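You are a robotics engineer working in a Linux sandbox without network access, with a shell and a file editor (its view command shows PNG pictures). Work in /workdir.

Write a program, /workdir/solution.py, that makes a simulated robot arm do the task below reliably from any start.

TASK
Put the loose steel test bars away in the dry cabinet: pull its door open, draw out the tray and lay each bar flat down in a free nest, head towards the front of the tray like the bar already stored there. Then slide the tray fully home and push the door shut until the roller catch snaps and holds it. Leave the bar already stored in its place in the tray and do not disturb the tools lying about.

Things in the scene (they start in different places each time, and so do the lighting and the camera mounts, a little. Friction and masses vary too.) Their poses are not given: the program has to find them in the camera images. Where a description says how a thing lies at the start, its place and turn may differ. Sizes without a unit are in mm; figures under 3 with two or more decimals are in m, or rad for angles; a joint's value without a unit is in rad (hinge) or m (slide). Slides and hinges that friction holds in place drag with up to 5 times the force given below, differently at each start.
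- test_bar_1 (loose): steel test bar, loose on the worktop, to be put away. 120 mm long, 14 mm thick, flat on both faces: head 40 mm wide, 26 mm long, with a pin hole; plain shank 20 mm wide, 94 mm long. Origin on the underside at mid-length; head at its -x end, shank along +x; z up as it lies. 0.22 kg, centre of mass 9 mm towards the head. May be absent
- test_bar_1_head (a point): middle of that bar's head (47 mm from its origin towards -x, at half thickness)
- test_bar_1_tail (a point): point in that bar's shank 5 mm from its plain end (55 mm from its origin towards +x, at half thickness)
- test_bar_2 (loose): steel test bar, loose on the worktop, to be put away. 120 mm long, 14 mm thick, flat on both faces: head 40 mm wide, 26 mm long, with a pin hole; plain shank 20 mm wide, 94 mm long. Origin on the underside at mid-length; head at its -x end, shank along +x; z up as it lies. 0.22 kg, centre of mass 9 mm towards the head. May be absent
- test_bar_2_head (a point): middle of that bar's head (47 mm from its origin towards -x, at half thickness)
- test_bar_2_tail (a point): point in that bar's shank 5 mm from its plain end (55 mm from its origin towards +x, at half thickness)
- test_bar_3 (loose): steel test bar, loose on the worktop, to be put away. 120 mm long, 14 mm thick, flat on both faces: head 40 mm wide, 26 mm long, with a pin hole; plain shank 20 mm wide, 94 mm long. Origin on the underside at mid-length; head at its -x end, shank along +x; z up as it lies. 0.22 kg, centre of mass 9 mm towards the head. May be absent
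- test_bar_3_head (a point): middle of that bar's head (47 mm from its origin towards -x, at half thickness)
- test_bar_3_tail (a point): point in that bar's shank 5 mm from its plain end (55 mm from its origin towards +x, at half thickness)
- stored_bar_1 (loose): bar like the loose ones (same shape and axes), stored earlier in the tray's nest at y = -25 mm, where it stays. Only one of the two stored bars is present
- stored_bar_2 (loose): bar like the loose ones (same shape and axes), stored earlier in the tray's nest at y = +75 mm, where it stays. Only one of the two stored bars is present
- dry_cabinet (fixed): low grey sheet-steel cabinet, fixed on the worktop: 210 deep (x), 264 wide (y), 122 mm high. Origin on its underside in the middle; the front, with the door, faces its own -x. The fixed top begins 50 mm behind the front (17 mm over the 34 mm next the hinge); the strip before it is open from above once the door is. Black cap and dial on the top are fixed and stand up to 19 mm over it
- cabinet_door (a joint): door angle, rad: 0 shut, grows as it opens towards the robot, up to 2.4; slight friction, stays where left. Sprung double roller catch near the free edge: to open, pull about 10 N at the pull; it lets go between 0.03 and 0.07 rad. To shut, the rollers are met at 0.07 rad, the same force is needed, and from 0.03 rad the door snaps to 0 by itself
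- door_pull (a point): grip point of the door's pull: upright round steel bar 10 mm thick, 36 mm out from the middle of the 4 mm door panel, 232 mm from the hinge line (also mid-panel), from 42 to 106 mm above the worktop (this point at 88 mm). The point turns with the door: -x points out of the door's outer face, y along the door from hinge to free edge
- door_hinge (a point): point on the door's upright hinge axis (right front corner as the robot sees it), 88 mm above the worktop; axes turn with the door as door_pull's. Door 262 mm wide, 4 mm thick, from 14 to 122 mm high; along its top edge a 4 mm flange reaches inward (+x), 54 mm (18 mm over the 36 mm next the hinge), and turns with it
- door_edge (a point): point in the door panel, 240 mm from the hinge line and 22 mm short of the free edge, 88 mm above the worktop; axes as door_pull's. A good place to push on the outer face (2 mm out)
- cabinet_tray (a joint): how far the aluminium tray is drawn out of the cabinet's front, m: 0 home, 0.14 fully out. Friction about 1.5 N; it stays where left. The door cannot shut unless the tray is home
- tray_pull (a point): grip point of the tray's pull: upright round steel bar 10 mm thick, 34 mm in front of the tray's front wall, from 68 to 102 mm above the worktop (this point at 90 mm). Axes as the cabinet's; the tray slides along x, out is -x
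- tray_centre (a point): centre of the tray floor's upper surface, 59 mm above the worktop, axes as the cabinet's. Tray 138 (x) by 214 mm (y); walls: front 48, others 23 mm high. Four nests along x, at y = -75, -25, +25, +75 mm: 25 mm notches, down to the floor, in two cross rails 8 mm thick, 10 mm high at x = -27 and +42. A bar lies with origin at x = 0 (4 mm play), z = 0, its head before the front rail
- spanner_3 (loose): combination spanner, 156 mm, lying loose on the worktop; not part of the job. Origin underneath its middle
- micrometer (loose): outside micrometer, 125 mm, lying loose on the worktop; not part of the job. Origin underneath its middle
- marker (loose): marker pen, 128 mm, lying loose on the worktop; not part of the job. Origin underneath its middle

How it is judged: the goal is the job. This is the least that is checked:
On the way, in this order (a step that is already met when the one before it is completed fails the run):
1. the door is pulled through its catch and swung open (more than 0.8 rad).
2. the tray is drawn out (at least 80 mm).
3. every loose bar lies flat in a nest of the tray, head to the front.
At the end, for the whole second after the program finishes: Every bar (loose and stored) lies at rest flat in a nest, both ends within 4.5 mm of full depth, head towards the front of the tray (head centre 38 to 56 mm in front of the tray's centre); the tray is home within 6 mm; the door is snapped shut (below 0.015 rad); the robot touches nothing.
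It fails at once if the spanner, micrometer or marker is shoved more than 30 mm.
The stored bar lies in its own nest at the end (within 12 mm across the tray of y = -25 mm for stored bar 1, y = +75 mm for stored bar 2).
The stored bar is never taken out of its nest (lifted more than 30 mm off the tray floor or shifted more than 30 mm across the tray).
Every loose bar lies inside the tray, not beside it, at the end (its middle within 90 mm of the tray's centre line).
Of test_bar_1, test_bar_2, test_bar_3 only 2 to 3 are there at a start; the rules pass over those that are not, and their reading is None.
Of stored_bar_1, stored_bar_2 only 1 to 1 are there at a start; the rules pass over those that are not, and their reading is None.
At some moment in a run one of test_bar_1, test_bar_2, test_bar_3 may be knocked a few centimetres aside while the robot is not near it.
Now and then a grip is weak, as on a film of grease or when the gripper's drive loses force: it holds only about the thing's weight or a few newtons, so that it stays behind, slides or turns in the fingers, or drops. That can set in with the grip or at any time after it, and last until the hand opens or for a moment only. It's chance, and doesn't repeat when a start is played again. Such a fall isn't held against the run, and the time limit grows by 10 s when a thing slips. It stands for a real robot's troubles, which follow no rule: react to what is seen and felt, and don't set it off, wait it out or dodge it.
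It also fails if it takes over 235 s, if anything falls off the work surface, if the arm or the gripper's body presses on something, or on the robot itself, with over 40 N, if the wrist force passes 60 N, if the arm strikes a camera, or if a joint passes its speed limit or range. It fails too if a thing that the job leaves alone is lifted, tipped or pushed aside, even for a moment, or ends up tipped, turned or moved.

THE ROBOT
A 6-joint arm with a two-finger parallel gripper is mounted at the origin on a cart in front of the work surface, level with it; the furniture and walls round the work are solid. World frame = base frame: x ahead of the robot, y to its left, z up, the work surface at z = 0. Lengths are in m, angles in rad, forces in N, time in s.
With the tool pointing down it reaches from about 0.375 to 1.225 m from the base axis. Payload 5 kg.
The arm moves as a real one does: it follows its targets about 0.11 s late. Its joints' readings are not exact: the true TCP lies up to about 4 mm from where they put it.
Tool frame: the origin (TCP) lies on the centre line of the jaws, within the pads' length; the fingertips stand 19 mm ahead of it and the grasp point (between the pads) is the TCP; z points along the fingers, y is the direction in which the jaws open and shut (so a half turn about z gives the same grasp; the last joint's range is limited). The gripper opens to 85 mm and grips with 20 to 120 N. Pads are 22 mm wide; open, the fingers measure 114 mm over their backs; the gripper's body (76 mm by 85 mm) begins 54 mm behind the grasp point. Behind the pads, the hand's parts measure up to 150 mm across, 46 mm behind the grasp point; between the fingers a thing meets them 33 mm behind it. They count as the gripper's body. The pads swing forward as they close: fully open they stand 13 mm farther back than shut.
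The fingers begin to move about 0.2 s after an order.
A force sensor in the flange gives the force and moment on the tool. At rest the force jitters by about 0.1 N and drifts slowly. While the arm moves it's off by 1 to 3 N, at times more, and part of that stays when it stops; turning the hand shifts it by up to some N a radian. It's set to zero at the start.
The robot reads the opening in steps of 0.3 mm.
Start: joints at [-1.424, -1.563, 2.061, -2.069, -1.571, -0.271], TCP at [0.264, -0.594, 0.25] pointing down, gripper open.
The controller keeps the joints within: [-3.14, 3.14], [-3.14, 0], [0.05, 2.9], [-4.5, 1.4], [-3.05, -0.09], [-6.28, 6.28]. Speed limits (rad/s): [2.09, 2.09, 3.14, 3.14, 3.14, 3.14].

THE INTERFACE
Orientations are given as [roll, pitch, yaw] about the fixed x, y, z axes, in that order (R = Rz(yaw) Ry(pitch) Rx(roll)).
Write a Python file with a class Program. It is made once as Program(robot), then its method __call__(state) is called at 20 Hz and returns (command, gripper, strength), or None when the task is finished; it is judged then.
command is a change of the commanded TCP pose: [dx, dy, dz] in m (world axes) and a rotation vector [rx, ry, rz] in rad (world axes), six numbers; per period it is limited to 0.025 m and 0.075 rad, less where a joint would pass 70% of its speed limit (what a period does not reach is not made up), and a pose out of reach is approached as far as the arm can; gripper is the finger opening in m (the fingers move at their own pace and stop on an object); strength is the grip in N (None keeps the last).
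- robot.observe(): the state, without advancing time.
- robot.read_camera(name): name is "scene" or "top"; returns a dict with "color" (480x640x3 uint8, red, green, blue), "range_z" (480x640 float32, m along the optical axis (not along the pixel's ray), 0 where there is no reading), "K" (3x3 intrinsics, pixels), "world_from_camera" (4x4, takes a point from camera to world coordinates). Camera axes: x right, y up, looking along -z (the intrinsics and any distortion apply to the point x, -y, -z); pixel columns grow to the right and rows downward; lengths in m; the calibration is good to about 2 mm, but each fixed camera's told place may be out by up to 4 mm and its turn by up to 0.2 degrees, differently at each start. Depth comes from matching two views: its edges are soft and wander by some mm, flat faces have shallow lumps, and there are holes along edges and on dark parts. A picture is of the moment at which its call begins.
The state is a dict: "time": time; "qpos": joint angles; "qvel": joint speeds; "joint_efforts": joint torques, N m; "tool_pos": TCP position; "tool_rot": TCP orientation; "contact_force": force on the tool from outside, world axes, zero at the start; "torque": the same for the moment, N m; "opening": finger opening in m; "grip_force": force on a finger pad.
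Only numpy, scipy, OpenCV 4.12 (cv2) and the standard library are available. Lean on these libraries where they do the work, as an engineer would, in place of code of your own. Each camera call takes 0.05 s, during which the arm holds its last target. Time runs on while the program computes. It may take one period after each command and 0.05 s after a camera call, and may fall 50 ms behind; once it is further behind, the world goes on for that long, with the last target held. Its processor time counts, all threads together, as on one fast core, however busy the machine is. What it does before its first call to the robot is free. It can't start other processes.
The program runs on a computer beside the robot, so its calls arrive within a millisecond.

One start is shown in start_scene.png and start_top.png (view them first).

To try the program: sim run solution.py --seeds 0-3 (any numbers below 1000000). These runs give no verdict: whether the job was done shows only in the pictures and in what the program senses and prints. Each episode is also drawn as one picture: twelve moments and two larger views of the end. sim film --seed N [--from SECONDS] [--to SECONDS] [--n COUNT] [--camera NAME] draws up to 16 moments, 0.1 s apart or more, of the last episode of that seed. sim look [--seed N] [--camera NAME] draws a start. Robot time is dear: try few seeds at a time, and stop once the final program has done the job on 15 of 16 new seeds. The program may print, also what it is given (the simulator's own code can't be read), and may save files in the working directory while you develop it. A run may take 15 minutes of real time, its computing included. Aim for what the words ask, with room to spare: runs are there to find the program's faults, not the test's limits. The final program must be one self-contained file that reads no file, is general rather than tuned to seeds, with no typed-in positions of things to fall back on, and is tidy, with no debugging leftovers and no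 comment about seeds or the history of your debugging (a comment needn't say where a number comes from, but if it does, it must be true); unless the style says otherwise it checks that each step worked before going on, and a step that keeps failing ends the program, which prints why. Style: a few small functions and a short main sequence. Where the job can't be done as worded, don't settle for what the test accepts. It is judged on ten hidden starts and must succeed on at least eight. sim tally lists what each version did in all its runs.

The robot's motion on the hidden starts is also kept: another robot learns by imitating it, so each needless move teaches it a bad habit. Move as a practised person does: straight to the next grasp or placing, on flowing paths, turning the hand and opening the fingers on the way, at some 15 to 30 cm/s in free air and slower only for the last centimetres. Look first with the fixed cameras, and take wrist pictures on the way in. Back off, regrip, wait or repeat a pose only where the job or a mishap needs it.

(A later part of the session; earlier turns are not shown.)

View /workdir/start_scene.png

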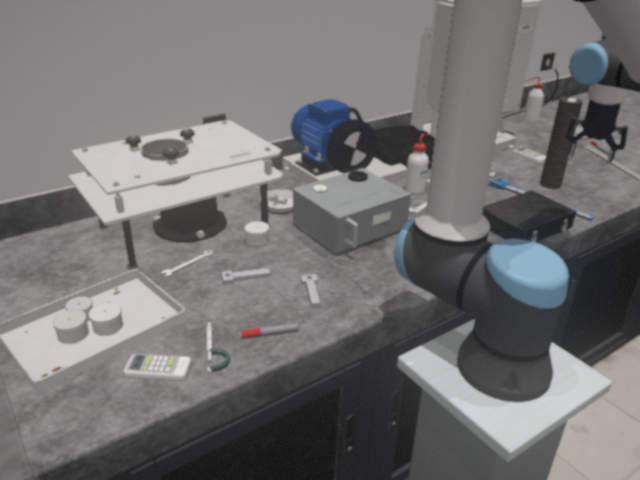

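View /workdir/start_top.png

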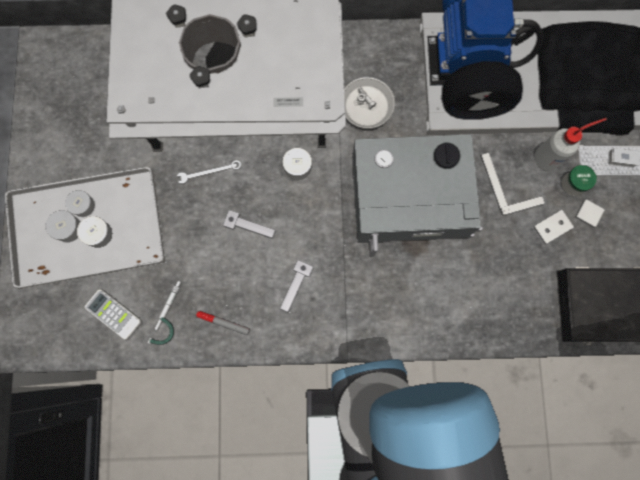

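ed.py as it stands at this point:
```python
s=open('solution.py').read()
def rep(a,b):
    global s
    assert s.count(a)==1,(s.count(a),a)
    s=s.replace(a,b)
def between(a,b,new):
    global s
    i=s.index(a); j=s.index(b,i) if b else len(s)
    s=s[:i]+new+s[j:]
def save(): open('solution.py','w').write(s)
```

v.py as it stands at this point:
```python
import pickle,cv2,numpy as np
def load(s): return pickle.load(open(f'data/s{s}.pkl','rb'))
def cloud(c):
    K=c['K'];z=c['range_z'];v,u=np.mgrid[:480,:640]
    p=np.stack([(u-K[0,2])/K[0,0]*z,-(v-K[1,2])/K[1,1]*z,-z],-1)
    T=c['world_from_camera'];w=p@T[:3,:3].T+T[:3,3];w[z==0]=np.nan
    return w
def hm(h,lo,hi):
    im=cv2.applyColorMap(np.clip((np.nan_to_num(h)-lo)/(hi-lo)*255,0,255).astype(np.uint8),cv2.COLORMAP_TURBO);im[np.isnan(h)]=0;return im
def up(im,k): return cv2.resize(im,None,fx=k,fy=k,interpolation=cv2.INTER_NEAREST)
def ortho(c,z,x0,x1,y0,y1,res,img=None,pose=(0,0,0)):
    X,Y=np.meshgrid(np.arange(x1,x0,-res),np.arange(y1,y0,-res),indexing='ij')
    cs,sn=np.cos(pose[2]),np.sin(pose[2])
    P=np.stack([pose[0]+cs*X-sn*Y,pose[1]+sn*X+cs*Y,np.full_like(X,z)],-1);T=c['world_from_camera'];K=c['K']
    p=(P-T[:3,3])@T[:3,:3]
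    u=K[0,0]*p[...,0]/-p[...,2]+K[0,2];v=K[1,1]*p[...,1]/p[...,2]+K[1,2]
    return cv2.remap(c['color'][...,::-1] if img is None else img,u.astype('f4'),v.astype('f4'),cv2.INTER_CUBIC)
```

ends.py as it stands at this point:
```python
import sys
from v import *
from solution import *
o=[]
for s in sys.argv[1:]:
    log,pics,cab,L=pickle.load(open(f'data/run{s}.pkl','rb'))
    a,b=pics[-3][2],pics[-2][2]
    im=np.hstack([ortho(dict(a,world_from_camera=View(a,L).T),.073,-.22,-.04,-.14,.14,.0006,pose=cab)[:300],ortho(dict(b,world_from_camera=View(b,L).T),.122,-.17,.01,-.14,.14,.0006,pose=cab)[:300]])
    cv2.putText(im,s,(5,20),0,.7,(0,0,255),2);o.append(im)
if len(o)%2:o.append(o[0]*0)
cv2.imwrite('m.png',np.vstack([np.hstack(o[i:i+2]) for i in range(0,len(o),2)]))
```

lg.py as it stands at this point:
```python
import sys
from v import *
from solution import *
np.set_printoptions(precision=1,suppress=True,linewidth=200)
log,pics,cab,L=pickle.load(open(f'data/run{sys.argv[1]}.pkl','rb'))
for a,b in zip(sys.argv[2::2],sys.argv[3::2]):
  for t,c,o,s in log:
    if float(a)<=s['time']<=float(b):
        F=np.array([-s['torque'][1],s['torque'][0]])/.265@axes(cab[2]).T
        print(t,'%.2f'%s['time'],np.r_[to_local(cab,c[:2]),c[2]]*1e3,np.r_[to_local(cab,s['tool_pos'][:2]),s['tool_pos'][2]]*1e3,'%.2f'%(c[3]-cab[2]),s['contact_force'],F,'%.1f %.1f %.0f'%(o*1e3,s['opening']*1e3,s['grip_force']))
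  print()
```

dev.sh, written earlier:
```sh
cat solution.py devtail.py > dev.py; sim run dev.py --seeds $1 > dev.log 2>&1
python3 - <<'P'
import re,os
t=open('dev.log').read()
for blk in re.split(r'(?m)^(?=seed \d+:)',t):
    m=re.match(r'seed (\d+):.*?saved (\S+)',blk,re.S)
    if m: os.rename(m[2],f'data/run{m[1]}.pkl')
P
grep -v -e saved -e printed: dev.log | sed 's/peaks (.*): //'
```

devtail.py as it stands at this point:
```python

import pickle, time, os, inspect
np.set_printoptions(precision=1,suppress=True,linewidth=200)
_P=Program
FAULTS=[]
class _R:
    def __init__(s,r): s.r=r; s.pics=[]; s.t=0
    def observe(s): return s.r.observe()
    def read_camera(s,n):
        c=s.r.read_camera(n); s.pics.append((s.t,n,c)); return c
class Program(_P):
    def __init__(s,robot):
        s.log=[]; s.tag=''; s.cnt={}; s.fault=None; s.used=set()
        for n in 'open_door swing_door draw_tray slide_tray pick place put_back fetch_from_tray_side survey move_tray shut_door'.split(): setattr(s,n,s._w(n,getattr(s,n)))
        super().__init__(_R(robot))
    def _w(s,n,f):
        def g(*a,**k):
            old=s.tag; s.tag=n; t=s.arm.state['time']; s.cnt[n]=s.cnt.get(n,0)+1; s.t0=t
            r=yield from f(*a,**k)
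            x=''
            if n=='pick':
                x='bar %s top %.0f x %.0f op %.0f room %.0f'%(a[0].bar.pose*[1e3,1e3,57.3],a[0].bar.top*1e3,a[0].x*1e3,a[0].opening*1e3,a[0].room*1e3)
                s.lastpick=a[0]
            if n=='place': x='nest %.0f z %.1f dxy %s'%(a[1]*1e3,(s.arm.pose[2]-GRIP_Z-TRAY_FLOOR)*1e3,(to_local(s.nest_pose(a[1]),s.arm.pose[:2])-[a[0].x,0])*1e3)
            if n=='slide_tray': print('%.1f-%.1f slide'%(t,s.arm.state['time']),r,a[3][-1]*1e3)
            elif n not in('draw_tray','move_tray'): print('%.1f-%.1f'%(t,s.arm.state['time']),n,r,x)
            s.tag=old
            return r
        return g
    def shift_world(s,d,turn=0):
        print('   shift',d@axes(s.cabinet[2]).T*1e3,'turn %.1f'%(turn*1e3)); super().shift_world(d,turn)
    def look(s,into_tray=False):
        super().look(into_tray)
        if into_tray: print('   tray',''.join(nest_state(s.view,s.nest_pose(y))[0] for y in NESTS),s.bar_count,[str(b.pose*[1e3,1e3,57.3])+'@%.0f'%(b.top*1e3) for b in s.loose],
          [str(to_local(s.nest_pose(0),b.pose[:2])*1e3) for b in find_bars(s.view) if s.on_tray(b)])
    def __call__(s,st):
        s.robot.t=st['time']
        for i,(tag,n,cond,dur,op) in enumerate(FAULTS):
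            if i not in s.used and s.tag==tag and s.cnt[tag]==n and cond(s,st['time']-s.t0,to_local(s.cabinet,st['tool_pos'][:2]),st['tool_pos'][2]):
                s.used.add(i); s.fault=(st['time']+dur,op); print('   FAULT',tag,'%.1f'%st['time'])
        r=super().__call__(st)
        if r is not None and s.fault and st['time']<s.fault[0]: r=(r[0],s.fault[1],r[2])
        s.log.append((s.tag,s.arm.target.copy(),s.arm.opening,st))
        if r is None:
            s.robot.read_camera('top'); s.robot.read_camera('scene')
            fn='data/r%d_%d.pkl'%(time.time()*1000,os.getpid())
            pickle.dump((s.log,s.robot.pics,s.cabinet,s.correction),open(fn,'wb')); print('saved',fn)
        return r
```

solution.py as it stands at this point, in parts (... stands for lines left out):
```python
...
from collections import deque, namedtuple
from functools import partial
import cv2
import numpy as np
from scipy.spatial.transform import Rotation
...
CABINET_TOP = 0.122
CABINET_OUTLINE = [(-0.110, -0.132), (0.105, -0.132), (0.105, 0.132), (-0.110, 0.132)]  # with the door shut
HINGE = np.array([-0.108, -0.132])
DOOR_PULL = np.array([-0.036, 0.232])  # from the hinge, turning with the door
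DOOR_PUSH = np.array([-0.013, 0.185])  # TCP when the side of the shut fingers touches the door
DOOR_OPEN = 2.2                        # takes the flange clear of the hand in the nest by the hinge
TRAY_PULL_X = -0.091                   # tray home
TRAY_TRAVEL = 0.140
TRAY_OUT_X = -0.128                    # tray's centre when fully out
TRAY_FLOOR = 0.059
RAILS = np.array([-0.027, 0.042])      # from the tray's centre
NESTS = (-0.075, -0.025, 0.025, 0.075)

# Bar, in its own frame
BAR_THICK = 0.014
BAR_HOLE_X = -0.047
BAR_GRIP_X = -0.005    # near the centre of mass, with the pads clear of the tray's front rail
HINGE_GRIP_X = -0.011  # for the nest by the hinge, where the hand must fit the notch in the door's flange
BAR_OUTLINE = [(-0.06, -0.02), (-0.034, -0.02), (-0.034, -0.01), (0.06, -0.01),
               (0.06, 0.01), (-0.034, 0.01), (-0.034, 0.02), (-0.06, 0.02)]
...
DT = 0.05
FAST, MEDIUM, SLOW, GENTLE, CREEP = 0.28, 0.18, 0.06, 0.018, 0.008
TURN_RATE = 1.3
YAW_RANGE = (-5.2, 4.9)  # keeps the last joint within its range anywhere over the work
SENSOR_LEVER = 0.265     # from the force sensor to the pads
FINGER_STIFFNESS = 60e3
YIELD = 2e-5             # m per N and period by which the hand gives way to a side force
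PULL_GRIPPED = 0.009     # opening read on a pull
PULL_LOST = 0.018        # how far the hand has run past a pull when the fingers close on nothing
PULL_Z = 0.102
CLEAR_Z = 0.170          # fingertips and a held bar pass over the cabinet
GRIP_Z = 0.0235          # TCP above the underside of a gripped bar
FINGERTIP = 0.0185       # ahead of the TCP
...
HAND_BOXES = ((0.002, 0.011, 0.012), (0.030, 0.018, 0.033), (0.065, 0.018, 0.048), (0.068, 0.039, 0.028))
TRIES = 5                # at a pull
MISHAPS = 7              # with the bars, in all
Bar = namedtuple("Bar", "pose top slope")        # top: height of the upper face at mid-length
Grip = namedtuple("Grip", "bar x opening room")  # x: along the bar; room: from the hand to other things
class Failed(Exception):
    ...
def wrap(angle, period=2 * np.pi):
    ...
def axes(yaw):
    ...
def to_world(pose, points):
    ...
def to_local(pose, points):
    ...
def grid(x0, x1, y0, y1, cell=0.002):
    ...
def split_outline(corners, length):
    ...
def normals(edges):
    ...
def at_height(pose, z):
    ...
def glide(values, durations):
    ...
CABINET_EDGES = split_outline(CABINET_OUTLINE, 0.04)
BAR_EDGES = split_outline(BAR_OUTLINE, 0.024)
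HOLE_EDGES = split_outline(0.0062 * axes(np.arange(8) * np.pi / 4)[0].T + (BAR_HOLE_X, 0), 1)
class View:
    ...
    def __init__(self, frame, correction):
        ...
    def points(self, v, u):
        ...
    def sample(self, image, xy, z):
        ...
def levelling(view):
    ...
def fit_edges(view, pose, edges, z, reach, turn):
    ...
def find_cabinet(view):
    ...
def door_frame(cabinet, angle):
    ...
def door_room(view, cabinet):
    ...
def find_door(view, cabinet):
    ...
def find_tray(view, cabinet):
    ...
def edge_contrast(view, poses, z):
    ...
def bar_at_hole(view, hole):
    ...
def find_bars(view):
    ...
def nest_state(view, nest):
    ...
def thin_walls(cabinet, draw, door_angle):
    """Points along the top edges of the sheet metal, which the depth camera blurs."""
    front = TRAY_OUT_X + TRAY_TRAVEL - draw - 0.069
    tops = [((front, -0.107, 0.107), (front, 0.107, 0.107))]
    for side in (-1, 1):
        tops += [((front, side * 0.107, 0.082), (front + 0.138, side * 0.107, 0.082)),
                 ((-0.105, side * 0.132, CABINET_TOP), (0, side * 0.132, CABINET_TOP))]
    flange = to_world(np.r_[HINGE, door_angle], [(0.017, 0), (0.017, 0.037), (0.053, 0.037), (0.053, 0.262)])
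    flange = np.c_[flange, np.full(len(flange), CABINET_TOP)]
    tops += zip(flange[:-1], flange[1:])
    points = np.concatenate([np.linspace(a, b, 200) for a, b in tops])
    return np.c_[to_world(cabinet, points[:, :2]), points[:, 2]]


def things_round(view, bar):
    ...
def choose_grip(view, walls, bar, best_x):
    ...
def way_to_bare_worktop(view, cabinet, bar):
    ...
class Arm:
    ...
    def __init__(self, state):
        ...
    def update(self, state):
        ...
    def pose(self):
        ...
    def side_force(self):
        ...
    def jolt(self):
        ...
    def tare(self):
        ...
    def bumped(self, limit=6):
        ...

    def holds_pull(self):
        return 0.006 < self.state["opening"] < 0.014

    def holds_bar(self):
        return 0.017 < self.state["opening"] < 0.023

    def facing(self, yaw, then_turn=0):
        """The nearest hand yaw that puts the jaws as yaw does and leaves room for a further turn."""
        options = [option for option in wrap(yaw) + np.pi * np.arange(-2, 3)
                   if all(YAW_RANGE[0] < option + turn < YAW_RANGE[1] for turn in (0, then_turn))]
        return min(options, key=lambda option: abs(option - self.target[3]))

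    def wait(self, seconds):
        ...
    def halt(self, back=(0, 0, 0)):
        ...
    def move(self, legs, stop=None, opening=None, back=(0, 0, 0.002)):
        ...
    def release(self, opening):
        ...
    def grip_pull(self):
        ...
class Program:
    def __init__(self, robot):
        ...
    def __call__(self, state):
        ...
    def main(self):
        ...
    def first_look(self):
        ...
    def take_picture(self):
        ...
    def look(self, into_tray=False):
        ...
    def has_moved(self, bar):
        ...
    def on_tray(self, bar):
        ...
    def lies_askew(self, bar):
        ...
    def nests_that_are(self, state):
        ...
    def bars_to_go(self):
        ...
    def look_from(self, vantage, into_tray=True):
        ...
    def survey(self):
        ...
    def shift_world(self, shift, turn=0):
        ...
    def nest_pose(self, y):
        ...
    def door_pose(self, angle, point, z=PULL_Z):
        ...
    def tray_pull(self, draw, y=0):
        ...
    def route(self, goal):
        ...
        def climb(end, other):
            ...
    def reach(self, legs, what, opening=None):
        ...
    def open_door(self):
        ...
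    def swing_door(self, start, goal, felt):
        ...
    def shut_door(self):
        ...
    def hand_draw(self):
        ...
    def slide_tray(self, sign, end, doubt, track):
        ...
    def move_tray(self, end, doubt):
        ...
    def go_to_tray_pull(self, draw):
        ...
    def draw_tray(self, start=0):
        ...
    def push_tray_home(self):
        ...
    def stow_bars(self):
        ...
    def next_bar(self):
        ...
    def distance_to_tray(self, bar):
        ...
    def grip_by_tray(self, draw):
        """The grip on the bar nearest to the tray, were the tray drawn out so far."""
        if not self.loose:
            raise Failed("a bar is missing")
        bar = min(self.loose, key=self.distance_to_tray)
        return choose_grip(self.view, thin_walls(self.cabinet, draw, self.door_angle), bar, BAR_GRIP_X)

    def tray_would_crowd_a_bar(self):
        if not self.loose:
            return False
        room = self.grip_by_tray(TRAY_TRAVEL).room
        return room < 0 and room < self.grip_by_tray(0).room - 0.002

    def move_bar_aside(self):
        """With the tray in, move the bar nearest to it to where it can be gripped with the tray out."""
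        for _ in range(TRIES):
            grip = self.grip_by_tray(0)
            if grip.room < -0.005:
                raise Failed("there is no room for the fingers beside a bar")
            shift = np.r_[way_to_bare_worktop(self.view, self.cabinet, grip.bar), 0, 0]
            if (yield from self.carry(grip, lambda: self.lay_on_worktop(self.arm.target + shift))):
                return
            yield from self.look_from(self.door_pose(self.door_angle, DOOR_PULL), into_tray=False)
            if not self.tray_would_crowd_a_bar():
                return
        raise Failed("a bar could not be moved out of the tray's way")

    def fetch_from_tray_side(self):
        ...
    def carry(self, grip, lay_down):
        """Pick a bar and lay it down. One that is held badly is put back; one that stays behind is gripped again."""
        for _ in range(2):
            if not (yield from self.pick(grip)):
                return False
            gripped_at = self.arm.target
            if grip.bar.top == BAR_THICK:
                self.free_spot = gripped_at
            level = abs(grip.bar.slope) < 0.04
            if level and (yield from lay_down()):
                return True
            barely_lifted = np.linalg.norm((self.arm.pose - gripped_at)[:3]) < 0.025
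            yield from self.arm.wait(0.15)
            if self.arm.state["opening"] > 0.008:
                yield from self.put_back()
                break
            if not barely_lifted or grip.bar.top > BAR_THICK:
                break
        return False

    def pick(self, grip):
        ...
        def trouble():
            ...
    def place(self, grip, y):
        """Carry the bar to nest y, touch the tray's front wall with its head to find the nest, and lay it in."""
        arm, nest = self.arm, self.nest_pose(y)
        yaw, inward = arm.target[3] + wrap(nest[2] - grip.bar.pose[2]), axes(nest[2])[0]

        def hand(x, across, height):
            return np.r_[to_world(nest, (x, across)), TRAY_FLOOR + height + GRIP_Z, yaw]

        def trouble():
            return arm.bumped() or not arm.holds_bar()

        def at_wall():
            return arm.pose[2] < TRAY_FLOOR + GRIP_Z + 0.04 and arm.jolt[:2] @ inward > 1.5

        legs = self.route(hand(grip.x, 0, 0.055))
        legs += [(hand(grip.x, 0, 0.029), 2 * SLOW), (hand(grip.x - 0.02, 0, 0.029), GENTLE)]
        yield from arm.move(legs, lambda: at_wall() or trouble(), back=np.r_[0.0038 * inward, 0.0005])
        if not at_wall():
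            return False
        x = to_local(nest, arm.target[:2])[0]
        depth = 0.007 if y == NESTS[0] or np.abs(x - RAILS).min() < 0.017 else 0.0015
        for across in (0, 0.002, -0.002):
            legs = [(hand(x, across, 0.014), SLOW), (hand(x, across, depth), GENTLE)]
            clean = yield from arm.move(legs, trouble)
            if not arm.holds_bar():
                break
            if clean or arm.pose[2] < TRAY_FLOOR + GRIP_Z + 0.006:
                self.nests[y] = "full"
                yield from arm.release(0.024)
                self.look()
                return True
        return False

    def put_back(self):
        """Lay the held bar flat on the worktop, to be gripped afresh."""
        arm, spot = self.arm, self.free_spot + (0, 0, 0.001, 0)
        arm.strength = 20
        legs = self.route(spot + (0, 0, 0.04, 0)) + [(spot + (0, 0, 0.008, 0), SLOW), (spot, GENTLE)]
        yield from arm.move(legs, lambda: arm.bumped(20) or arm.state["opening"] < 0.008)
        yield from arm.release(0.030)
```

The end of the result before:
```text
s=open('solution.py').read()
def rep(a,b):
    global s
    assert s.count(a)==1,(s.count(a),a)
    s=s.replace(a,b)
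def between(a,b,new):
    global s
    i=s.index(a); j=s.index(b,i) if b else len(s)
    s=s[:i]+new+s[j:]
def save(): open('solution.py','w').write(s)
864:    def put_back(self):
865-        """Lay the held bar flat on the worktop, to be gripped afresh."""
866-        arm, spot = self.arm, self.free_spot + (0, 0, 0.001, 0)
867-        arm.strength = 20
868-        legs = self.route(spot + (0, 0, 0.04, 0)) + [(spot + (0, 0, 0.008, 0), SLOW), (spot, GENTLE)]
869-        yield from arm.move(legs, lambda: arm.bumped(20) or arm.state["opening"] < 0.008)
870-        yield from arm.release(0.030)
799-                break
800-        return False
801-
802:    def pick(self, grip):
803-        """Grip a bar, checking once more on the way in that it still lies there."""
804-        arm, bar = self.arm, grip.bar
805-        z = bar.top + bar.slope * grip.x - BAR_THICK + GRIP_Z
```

```bash
cd /workdir && python3 - <<'P'
from ed import *
between('''    def put_back(self):''',None,'''    def lay_on_worktop(self, spot, held):
        """Lay the bar flat down with the hand at spot. False if held() ceased on the way."""
        arm = self.arm
        arm.strength = 20
        legs = self.route(spot + (0, 0, 0.04, 0)) + [(spot + (0, 0, 0.009, 0), SLOW), (spot + (0, 0, 0.001, 0), GENTLE)]
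        yield from arm.move(legs, lambda: arm.bumped(20) or not held())
        if not held():
            return False
        yield from arm.release(0.030)
        return True
''')
rep('''            if self.arm.state["opening"] > 0.008:
                yield from self.put_back()
''','''            if self.arm.holds_something():
                yield from self.lay_on_worktop(self.free_spot, self.arm.holds_something)
''')
rep('''            if grip.bar.top == BAR_THICK:
                self.free_spot''','''            if grip.bar.top == BAR_THICK or self.free_spot is None:
                self.free_spot''')
rep('''    def facing(self''','''    def holds_something(self):
        return self.state["opening"] > 0.008

    def facing(self''')
rep('''lambda: self.lay_on_worktop(self.arm.target + shift))''','''lambda: self.lay_on_worktop(self.arm.target + shift, self.arm.holds_bar))''')
save()
P
sed -i 's/place put_back fetch/place lay_on_worktop move_bar_aside fetch/' devtail.py
awk 'length>120' solution.py
cat > t2.py <<'P'
import time
from v import *
from solution import *
np.set_printoptions(precision=0,suppress=True,linewidth=200)
tiles=[]
for s in range(12):
    c=load(s)['top'][0];V=View(c,levelling(View(c,np.eye(4))));cab=find_cabinet(V)
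    im=ortho(dict(c,world_from_camera=V.T),0,-.42,.15,-.05,.65,.0018,pose=cab).copy()
    out=[]
    for p in [(-.19,.125,0),(-.18,.16,-1.3),(-.16,.17,.7)]:
        b=Bar(np.r_[to_world(cab,p[:2]),cab[2]+p[2]],BAR_THICK,0)
        t=time.time()
        try: sh=way_to_bare_worktop(V,cab,b)
        except Failed as e: out.append('FAIL');continue
        out.append((str((b.pose[:2]+sh)*1e3),round(np.linalg.norm(sh)*1e3),round((time.time()-t)*1e3)))
        q=to_local(cab,to_world(b.pose,BAR_OUTLINE)+sh)
        cv2.polylines(im,[np.int32(np.c_[(.65-q[:,1])/.0018,(.15-q[:,0])/.0018])],True,(0,255,0))
    t=time.time()
    print(s,out,[round(choose_grip(V,thin_walls(cab,.14,2.2),b,BAR_GRIP_X).room*1e3) for b in find_bars(V)]);tiles.append(im)
cv2.imwrite('m.png',np.vstack([np.hstack(tiles[i:i+4]) for i in (0,4,8)]))
P
python3 t2.py
```

View /workdir/m.png

```text
0 [('[446. 179.]', 124, 3), ('[448. 208.]', 127, 2), ('[473. 176.]', 93, 2)] [6, 6, 6]
1 [('[534. 199.]', 122, 2), ('[444. 333.]', 194, 2), ('[467. 321.]', 171, 2)] [6, 6, 6]
2 [('[493. 151.]', 88, 2), ('[476. 151.]', 57, 2), ('[514. 146.]', 41, 2)] [6, 6]
3 [('[460. 125.]', 88, 2), ('[463. 128.]', 57, 2), ('[508. 123.]', 45, 2)] [6, 6, 6]
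4 [('[431. 216.]', 140, 3), ('[432. 188.]', 102, 2), ('[422. 191.]', 126, 2)] [6, 6]
5 [('[581. 198.]', 122, 2), ('[616. 242.]', 145, 2), ('[544. 200.]', 45, 2)] [6, 6]
6 [('[484. 146.]', 88, 2), ('[479. 147.]', 56, 2), ('[506. 142.]', 41, 2)] [6, 6, 6]
7 [('[523. 215.]', 94, 2), ('[496. 229.]', 65, 2), ('[513. 213.]', 41, 2)] [6, 6, 6]
8 [('[547. 205.]', 127, 2), ('[520. 245.]', 110, 2), ('[538. 216.]', 76, 2)] [6, 6]
9 [('[408. 134.]', 124, 3), ('[455. 121.]', 62, 2), ('[416. 157.]', 121, 2)] [6, 6]
10 [('[509. 137.]', 88, 3), ('[505. 134.]', 52, 2), ('[531. 132.]', 41, 2)] [6, 6]
11 [('[592. 180.]', 144, 2), ('[548. 204.]', 96, 2), ('[563. 167.]', 60, 2)] [6, 6, 6]
```

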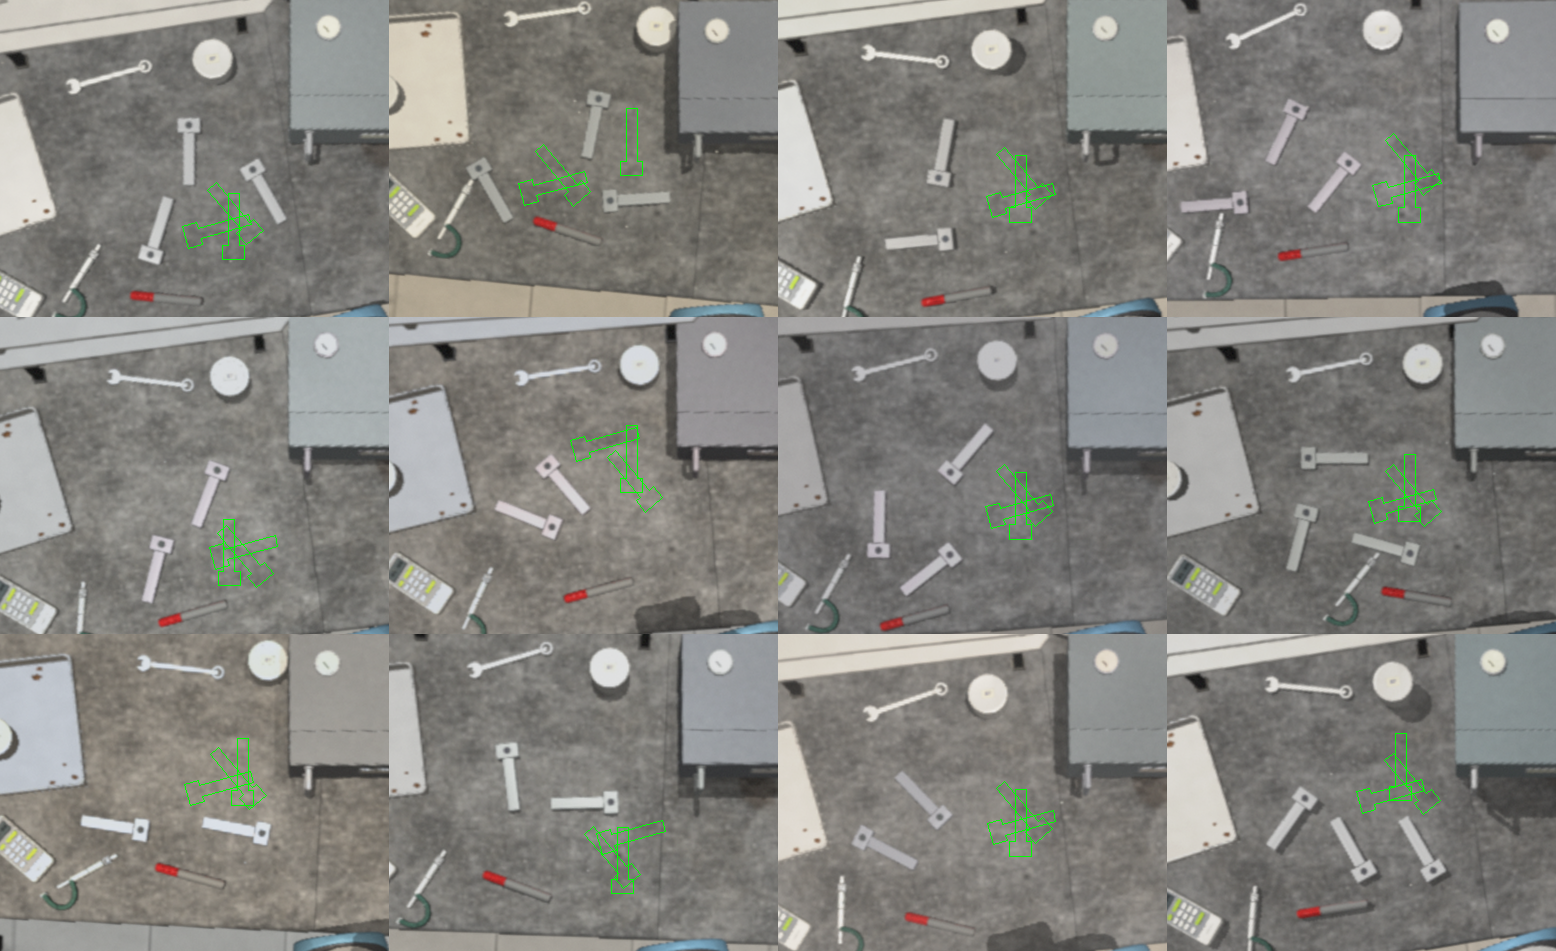

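```bash
cd /workdir && bash dev.sh 104,108 && python3 ends.py 104 108
```

```text
seed 104: ran (86.3 s)
  {'wrist_N': 31.51, 'joint_speed': 0.56}
       shift [0.  1.8] turn 0.0
    4.7-7.8 swing_door 2.2 
       shift [0.5 1.3] turn 0.0
    0.0-8.1 open_door None 
    11.4-13.2 slide True [-231.2   -1.1]
       shift [ 0.  -0.9] turn 1.0
       tray efee 3 ['[535.6 368.8 -17.6]@14', '[390.8 308.9 -81.7]@14'] []
    13.5-16.6 pick True bar [390.8 308.9 -81.7] top 14 x -11 op 36 room 6
    16.6-19.7 place False nest -75 z 29.0 dxy [-7.4  0. ]
    19.9-23.8 lay_on_worktop True 
       tray hhee 3 ['[535.9 368.8 -17.7]@14', '[392.  308.1 -81.4]@14'] []
       tray efee 3 ['[535.7 368.7 -17.8]@14', '[392.  308.1 -81.3]@14'] ['[  0.2 -22.6]']
    23.8-27.4 survey None 
    27.4-31.2 pick True bar [392.  308.1 -81.3] top 14 x -11 op 36 room 6
    31.2-31.6 place False nest -75 z -37.2 dxy [-180.1  390. ]
    31.8-33.9 pick True bar [392.  308.1 -81.3] top 14 x -11 op 36 room 6
    33.9-38.2 place True nest -75 z 6.9 dxy [-3.  0.]
    38.2-41.9 pick True bar [535.8 368.7 -17.8] top 14 x -5 op 36 room 6
    41.9-46.2 place True nest 25 z 1.4 dxy [-1.7  0. ]
       tray fffe 3 [] ['[-2.5 26.2]', '[  0.4 -22.7]', '[ -3.1 -77. ]']
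    46.2-48.5 survey None 
    51.1-53.0 slide True [-90.9   0.1]
    55.5-58.9 pick True bar [528.7 113.6 -65.4] top 14 x -5 op 30 room 4
    58.9-62.2 lay_on_worktop True 
    55.5-62.2 move_bar_aside None 
    65.2-66.8 slide True [-231.1   -0. ]
       shift [ 0. -0.] turn 0.0
       tray fffe 3 ['[555.9 218.9 -65.5]@14'] []
    48.5-67.2 fetch_from_tray_side None 
    67.2-70.2 pick True bar [555.9 218.9 -65.5] top 14 x -5 op 36 room 6
    70.2-74.2 place True nest 75 z 1.4 dxy [-2.7  0. ]
       tray ffff 3 [] ['[-3.3 76.4]']
    76.7-78.6 slide True [-90.9   0.1]
    79.0-84.9 shut_door None 
seed 108: ran (48.7 s)
  {'wrist_N': 29.47, 'joint_speed': 0.55}
       shift [0.  2.5] turn 0.0
    4.7-7.7 swing_door 2.2 
       shift [-1.6  1.4] turn 0.0
    0.0-8.1 open_door None 
    8.1-11.8 pick True bar [474.1  83.7   5.9] top 14 x -5 op 36 room 6
    11.8-15.2 lay_on_worktop True 
    8.1-15.2 move_bar_aside None 
    18.5-20.2 slide True [-231.1   -1.4]
       shift [ 0.  -0.4] turn 4.1
       tray eeef 2 ['[ 533.8  368.9 -147.4]@14', '[475.1 183.4   6. ]@14'] ['[ 1.5 72.9]']
    20.6-23.5 pick True bar [475.1 183.4   6. ] top 14 x -5 op 36 room 6
    23.5-27.9 place True nest -25 z 1.4 dxy [-1.7  0. ]
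    27.9-31.8 pick True bar [ 533.7  368.6 -147.2] top 14 x -5 op 36 room 6
    31.8-36.8 place True nest 25 z 1.4 dxy [-2.9  0. ]
       tray efff 2 [] ['[ 1.1 73. ]']
    39.2-41.1 slide True [-90.9   0.1]
    41.5-47.3 shut_door None 
seed 104 drawn, picture: /workdir/pics/film_71_104.png
seed 108 drawn, picture: /workdir/pics/film_71_108.png
2 run
```

```bash
cd /workdir && python3 lg.py 104 18.6 20.4; cat > t3.py <<'P'
from v import *
from solution import *
log,pics,cab,L=pickle.load(open('data/run104.pkl','rb'))
o=[]
for t,n,c in pics[:5]:
    V=View(c,L);B=find_bars(V)
    print(t,[(np.round(to_local(cab,b.pose[:2])*1e3),round(np.degrees(b.pose[2]-cab[2])),[ (round(g.room*1e3,1),round(g.x*1e3),g.opening) for d in (0,.14) for g in [choose_grip(V,thin_walls(cab,d,2.2),b,BAR_GRIP_X)]]) for b in B])
    o.append(ortho(dict(c,world_from_camera=V.T),0.014,-.32,-.02,0,.3,.001,pose=cab))
cv2.imwrite('m.png',np.hstack(o))
P
python3 t3.py
```

View /workdir/m.png

```text
place 18.60 [-153.8  -43.1  169.7] [-171.7   -4.   169.9] 3.04 [-2.9 -1.7 -3.3] [-0.1 -0. ] 0.0 18.8 35
place 18.65 [-148.6  -54.3  168.7] [-165.8  -16.7  169.9] 3.07 [-1.2 -0.5 -2.7] [-0.1 -0.1] 0.0 18.8 35
place 18.70 [-144.4  -63.3  166.1] [-160.   -29.2  169.8] 3.10 [-1.8 -1.  -1.5] [-0.  -0.3] 0.0 18.8 35
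place 18.75 [-141.5  -69.6  161.6] [-154.4  -41.2  169.3] 3.12 [-3.8 -1.9 -1.9] [ 0.2 -0.5] 0.0 18.8 35
place 18.80 [-139.8  -73.2  155.3] [-149.4  -51.9  168. ] 3.14 [-4.3 -3.   0.1] [ 0.3 -0.8] 0.0 18.8 35
place 18.85 [-139.2  -74.7  147.9] [-145.3  -60.7  165.2] 3.14 [-3.5 -1.7  0.7] [ 0.4 -1. ] 0.0 18.8 35
place 18.90 [-139.   -75.   140.2] [-142.3  -67.2  160.8] 3.14 [-2.8 -0.4  0.5] [ 0.4 -1. ] 0.0 18.8 35
place 18.95 [-139.  -75.  133.] [-140.4  -71.2  155. ] 3.14 [-2.7 -1.9 -1.1] [ 0.3 -0.8] 0.0 18.8 35
place 19.00 [-139.   -75.   126.5] [-139.5  -73.4  148.1] 3.14 [-3.  -1.7 -2.4] [ 0.1 -0.5] 0.0 18.8 35
place 19.05 [-139.1  -75.   121.1] [-139.3  -74.4  140.8] 3.14 [-3.9 -0.9 -2.5] [ 0.  -0.2] 0.0 18.8 35
place 19.10 [-139.4  -75.   116.8] [-139.2  -74.8  133.8] 3.14 [-5.3 -2.1 -2.2] [-0.  -0.1] 0.0 18.8 35
place 19.15 [-139.9  -75.   113.9] [-139.3  -74.9  127.5] 3.14 [-4.  -0.9 -1.9] [-0. -0.] 0.0 18.8 35
place 19.20 [-140.5  -75.   112.3] [-139.4  -74.9  122.2] 3.14 [-2.9 -1.6 -1.5] [ 0. -0.] 0.0 18.8 35
place 19.25 [-141.3  -75.   111.6] [-139.8  -74.9  117.9] 3.14 [-2.7 -0.5 -1.9] [-0.  0.] 0.0 18.8 35
place 19.30 [-142.2  -75.   111.5] [-140.3  -74.9  114.9] 3.14 [-3.2 -1.5 -1.9] [-0.  0.] 0.0 18.8 35
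place 19.35 [-143.1  -75.   111.5] [-140.9  -74.9  113. ] 3.14 [-4.2 -1.  -1.6] [-0. -0.] 0.0 18.8 35
place 19.40 [-144.   -75.   111.5] [-141.7  -74.9  112. ] 3.14 [-3.8 -1.4 -1.8] [-0.  0.] 0.0 18.8 35
place 19.45 [-144.9  -75.   111.5] [-142.4  -74.9  111.6] 3.14 [-3.1 -1.6 -1.8] [-0.1  0. ] 0.0 18.8 35
place 19.50 [-145.8  -75.   111.5] [-143.3  -74.9  111.4] 3.14 [-3.8 -1.8 -1.8] [-0.1 -0. ] 0.0 18.8 35
place 19.55 [-146.7  -75.   111.5] [-144.1  -74.9  111.4] 3.14 [-3.2 -1.2 -1.8] [-0.1 -0. ] 0.0 18.8 35
place 19.60 [-147.6  -75.   111.5] [-145.   -74.9  111.4] 3.14 [-3.1 -1.4 -1.9] [-0.1  0. ] 0.0 18.8 35
place 19.65 [-142.   -75.   111.9] [-145.8  -75.   111.4] 3.14 [-1.8 -1.3 -1.8] [1.5 0. ] 0.0 18.8 34
 19.70 [-142.   -75.   111.9] [-146.4  -74.9  111.5] 3.14 [-2.7 -1.9 -1.4] [ 1.  -0.2] 0.0 18.8 34
 19.75 [-142.   -75.   111.9] [-145.3  -74.8  111.5] 3.14 [-4.2 -1.1 -1.6] [-0.3  0. ] 0.0 18.8 34
 19.80 [-142.   -75.   111.9] [-143.6  -74.9  111.7] 3.14 [-3.4 -1.6 -1.4] [ 0.3 -0. ] 0.0 18.8 34
lay_on_worktop 19.85 [-142.   -75.   112.2] [-142.7  -75.   111.8] 3.14 [-3.4 -1.6 -1.7] [ 0.1 -0. ] 0.0 18.8 34
lay_on_worktop 19.90 [-142.   -75.   113.2] [-142.4  -74.9  111.8] 3.14 [-3.8 -1.  -1.9] [-0. -0.] 0.0 18.8 34
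lay_on_worktop 19.95 [-142.   -75.   115.8] [-142.3  -74.9  111.9] 3.14 [-4.2 -1.6 -2.2] [-0.1 -0. ] 0.0 18.8 34
lay_on_worktop 20.00 [-142.   -75.   120.3] [-142.3  -74.9  112.4] 3.14 [-4.1 -1.2 -2.9] [-0.1 -0. ] 0.0 18.8 34
lay_on_worktop 20.05 [-142.   -75.   126.7] [-142.3  -74.9  113.8] 3.14 [-4.4 -1.  -3.8] [-0.1 -0. ] 0.0 18.8 34
lay_on_worktop 20.10 [-142.   -75.   134.7] [-142.4  -74.9  116.5] 3.14 [-3.9 -1.6 -3.6] [-0.1 -0. ] 0.0 18.8 34
lay_on_worktop 20.15 [-142.1  -74.8  143.3] [-142.4  -74.8  120.9] 3.14 [-3.9 -1.2 -2.8] [-0.1  0. ] 0.0 18.8 34
lay_on_worktop 20.20 [-142.5  -73.8  151.6] [-142.4  -74.9  127. ] 3.14 [-2.2 -1.7 -3.2] [-0.1 -0. ] 0.0 18.8 34
lay_on_worktop 20.25 [-143.8  -71.1  158.7] [-142.3  -74.8  134.4] 3.13 [-2.7 -0.5 -2.7] [-0.  -0.2] 0.0 18.8 34
lay_on_worktop 20.30 [-146.1  -66.   164.1] [-142.4  -74.3  142.4] 3.11 [-3.1 -1.3 -2.6] [ 0.1 -0.4] 0.0 18.8 34
lay_on_worktop 20.35 [-149.7  -58.1  167.5] [-142.9  -72.9  150.3] 3.09 [-2.7 -2.  -2. ] [ 0.2 -0.7] 0.0 18.8 34
lay_on_worktop 20.40 [-154.4  -47.9  169.3] [-144.2  -69.9  157.1] 3.05 [-2.9 -2.4 -1.8] [ 0.3 -1. ] 0.0 18.8 34

0.0 [(array([-181.,  382.]), -11, [(np.float64(6.0), -5, 0.036), (np.float64(6.0), -5, 0.036)]), (array([-204.,  136.]), -58, [(np.float64(6.0), -5, 0.036), (np.float64(6.0), -17, 0.036)]), (array([-318.,  305.]), -75, [(np.float64(6.0), -5, 0.036), (np.float64(6.0), -5, 0.036)])]
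8.1 [(array([-181.,  383.]), -11, [(np.float64(6.0), -5, 0.036), (np.float64(6.0), -5, 0.036)]), (array([-204.,  136.]), -58, [(np.float64(6.0), -5, 0.036), (np.float64(6.0), -17, 0.036)]), (array([-318.,  305.]), -75, [(np.float64(6.0), -5, 0.036), (np.float64(6.0), -5, 0.036)])]
8.1 [(array([-181.,  383.]), -11, [(np.float64(6.0), -5, 0.036), (np.float64(6.0), -5, 0.036)]), (array([-204.,  137.]), -58, [(np.float64(6.0), -5, 0.036), (np.float64(6.0), -17, 0.036)]), (array([-318.,  305.]), -75, [(np.float64(6.0), -5, 0.036), (np.float64(6.0), -5, 0.036)])]
13.5 [(array([-181.,  383.]), -10, [(np.float64(6.0), -5, 0.036), (np.float64(6.0), -5, 0.036)]), (array([-318.,  305.]), -74, [(np.float64(6.0), -5, 0.036), (np.float64(6.0), -5, 0.036)])]
14.6 [(array([-128.,  -23.]), 1, [(np.float64(6.0), -5, 0.036), (np.float64(6.0), -5, 0.036)]), (array([-181.,  383.]), -11, [(np.float64(6.0), -5, 0.036), (np.float64(6.0), -5, 0.036)]), (array([-318.,  305.]), -75, [(np.float64(6.0), -5, 0.036), (np.float64(6.0), -5, 0.036)])]
```

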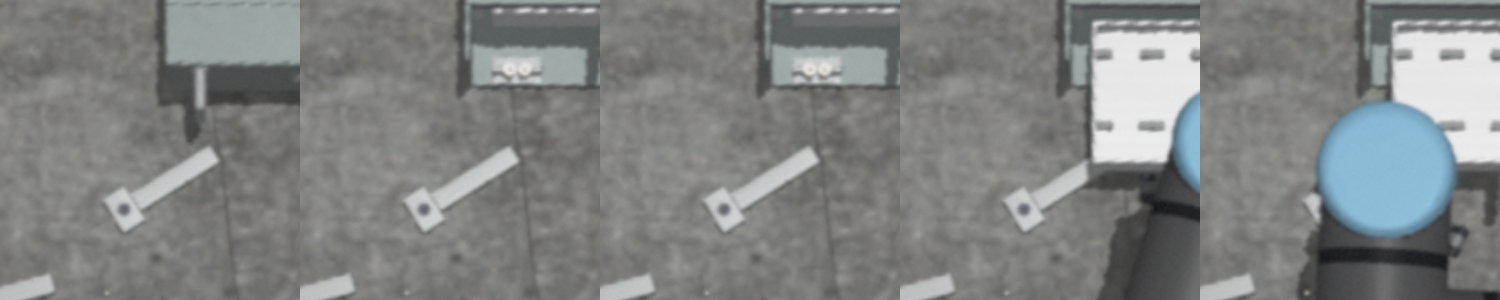

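```bash
cd /workdir && cat > t4.py <<'P'
from v import *
from solution import *
np.set_printoptions(precision=1,suppress=True,linewidth=200)
for s in [9,13,14,15,16,17,18,104,108]:
    log,pics,cab,L=pickle.load(open(f'data/run{s}.pkl','rb'))
    x=np.array([to_local(cab,l[1][:2])[0] for l in log]);inw=axes(cab[2])[0]
    F=np.array([np.array([-l[3]['torque'][1],l[3]['torque'][0]])@inw/SENSOR_LEVER for l in log])
    for i in range(9,len(log)-3):
        if log[i][0]=='place' and x[i]-x[i-1]>0.003 and abs(log[i][1][2]-0.1115)<.003 and x[i-1]<x[i-2]:
            print(s,log[i][3]['time'],F[i-2:i+4]-np.median(F[i-8:i+1]))
P
python3 t4.py
```

```text
9 27.9 [-0.1 -0.  13.1 12.9 -0.3  0.3]
9 65.95 [-0.  -0.  11.   9.7 -0.3  0.3]
13 28.4 [-0.   0.   9.1  7.3 -0.2  0.3]
13 36.7 [-0.  -0.1 13.2 12.5 -0.4  0.2]
14 19.7 [-0.  -0.   7.   6.6 -0.4  0.3]
14 31.65 [-0.  -0.   1.8  6.2 -0.2  0.3]
15 19.0 [ 0.  -1.6 -2.6 -4.  -6.2 -4.2]
15 30.2 [ 0.   0.   5.2  2.2 -0.2  0.4]
15 37.55 [-0.  -0.   5.1  2.1 -0.2  0.4]
16 24.75 [ 0.   0.   1.9  5.  -0.2  0.2]
16 33.4 [-0.  -0.  13.6 13.4 -0.4  0.2]
17 20.15 [-0.   0.  13.6 13.7 -0.3  0.3]
17 35.75 [-0.  -0.  13.9 13.2 -0.3  0.3]
17 44.25 [-0.  -0.1  9.   6.8 -0.4  0.3]
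18 35.0 [-0.   1.3 13.6 12.7 -0.3  0.3]
18 42.9 [-0.  -0.   9.8  8.3 -0.4  0.2]
104 19.65 [-0.1 -0.   1.5  1.  -0.2  0.3]
104 36.95 [-0.  -0.1 10.4  9.9 -0.3  0.3]
104 44.6 [-0.  -0.   9.   8.6 -0.3  0.2]
104 72.55 [-0.   0.9 12.4 11.8 -0.3  0.2]
108 26.2 [-0.1 -0.  14.  13.4 -0.4  0.2]
108 35.1 [ 0.  -0.  12.7 11.8 -0.4  0.2]
```

```bash
cd /workdir && python3 - <<'P'
from ed import *
rep('''        def at_wall():
            return arm.pose[2] < TRAY_FLOOR + GRIP_Z + 0.04 and arm.jolt[:2] @ inward > 1.5
''','''        def at_wall_or_trouble():
            nonlocal at_wall
            at_wall = arm.pose[2] < TRAY_FLOOR + GRIP_Z + 0.04 and arm.jolt[:2] @ inward > 1.5
            return at_wall or trouble()
''')
rep('''        arm, nest = self.arm, self.nest_pose(y)
''','''        arm, nest, at_wall = self.arm, self.nest_pose(y), False
''')
rep('''lambda: at_wall() or trouble(), back''','''at_wall_or_trouble, back''')
rep('''        if not at_wall():
''','''        if not at_wall:
''')
rep('''        if not self.loose:
            return False
        room = self.grip_by_tray(TRAY_TRAVEL).room
        return room < 0 and room < self.grip_by_tray(0).room - 0.002
''','''        """Whether the drawn tray would cover part of a bar, or leave the hand no room beside it."""
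        if not self.loose:
            return False
        grip = self.grip_by_tray(TRAY_TRAVEL)
        outline = to_local(self.nest_pose(0), to_world(grip.bar.pose, BAR_EDGES[:, 0]))
        covered = np.all(np.abs(outline) < TRAY_HALF_SIZE + 0.012, axis=1).any()
        return covered or (grip.room < 0 and grip.room < self.grip_by_tray(0).room - 0.002)
''')
rep('''TRAY_FLOOR = 0.059
''','''TRAY_FLOOR = 0.059
TRAY_HALF_SIZE = np.array([0.069, 0.107])
''')
rep('''    front = TRAY_OUT_X + TRAY_TRAVEL - draw - 0.069
    tops = [((front, -0.107, 0.107), (front, 0.107, 0.107))]
    for side in (-1, 1):
        tops += [((front, side * 0.107, 0.082), (front + 0.138, side * 0.107, 0.082)),
''','''    half_x, half_y = TRAY_HALF_SIZE
    front = TRAY_OUT_X + TRAY_TRAVEL - draw - half_x
    tops = [((front, -half_y, 0.107), (front, half_y, 0.107))]
    for side in (-1, 1):
        tops += [((front, side * half_y, 0.082), (front + 2 * half_x, side * half_y, 0.082)),
''')
save()
P
awk 'length>120' solution.py; python3 -m pyflakes solution.py 2>/dev/null; bash dev.sh 104; python3 ends.py 104 108
```

View /workdir/m.png

```text
seed 104: ran (54.65 s)
  {'wrist_N': 28.7, 'joint_speed': 0.58}
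       shift [0.  1.8] turn 0.0
    4.7-7.8 swing_door 2.2 
       shift [0.5 1.3] turn 0.0
    0.0-8.1 open_door None 
    8.1-12.0 pick True bar [482.6 128.5 -65.3] top 14 x -5 op 36 room 6
    12.0-15.2 lay_on_worktop True 
    8.1-15.2 move_bar_aside None 
    18.2-19.9 slide True [-231.2   -1.2]
       shift [-0.  -0.9] turn 0.9
       tray efee 3 ['[523.4 203.8 -64.9]@14', '[535.9 368.8 -17.7]@14', '[390.9 309.  -81.7]@14'] []
    20.3-23.1 pick True bar [523.4 203.8 -64.9] top 14 x -11 op 36 room 6
    23.1-27.1 place True nest -75 z 6.9 dxy [-1.9  0. ]
    27.1-30.7 pick True bar [390.7 308.9 -81.9] top 14 x -5 op 36 room 6
    30.7-35.0 place True nest 25 z 1.4 dxy [-2.7  0. ]
    35.0-38.4 pick True bar [535.8 368.8 -17.8] top 14 x -5 op 36 room 6
    38.4-42.5 place True nest 75 z 1.4 dxy [-2.  0.]
       tray ffff 3 [] ['[-3.3 76.1]']
    45.0-47.0 slide True [-90.9   0.1]
    47.3-53.2 shut_door None 
seed 104 drawn, picture: /workdir/pics/film_72_104.png
1 run
```

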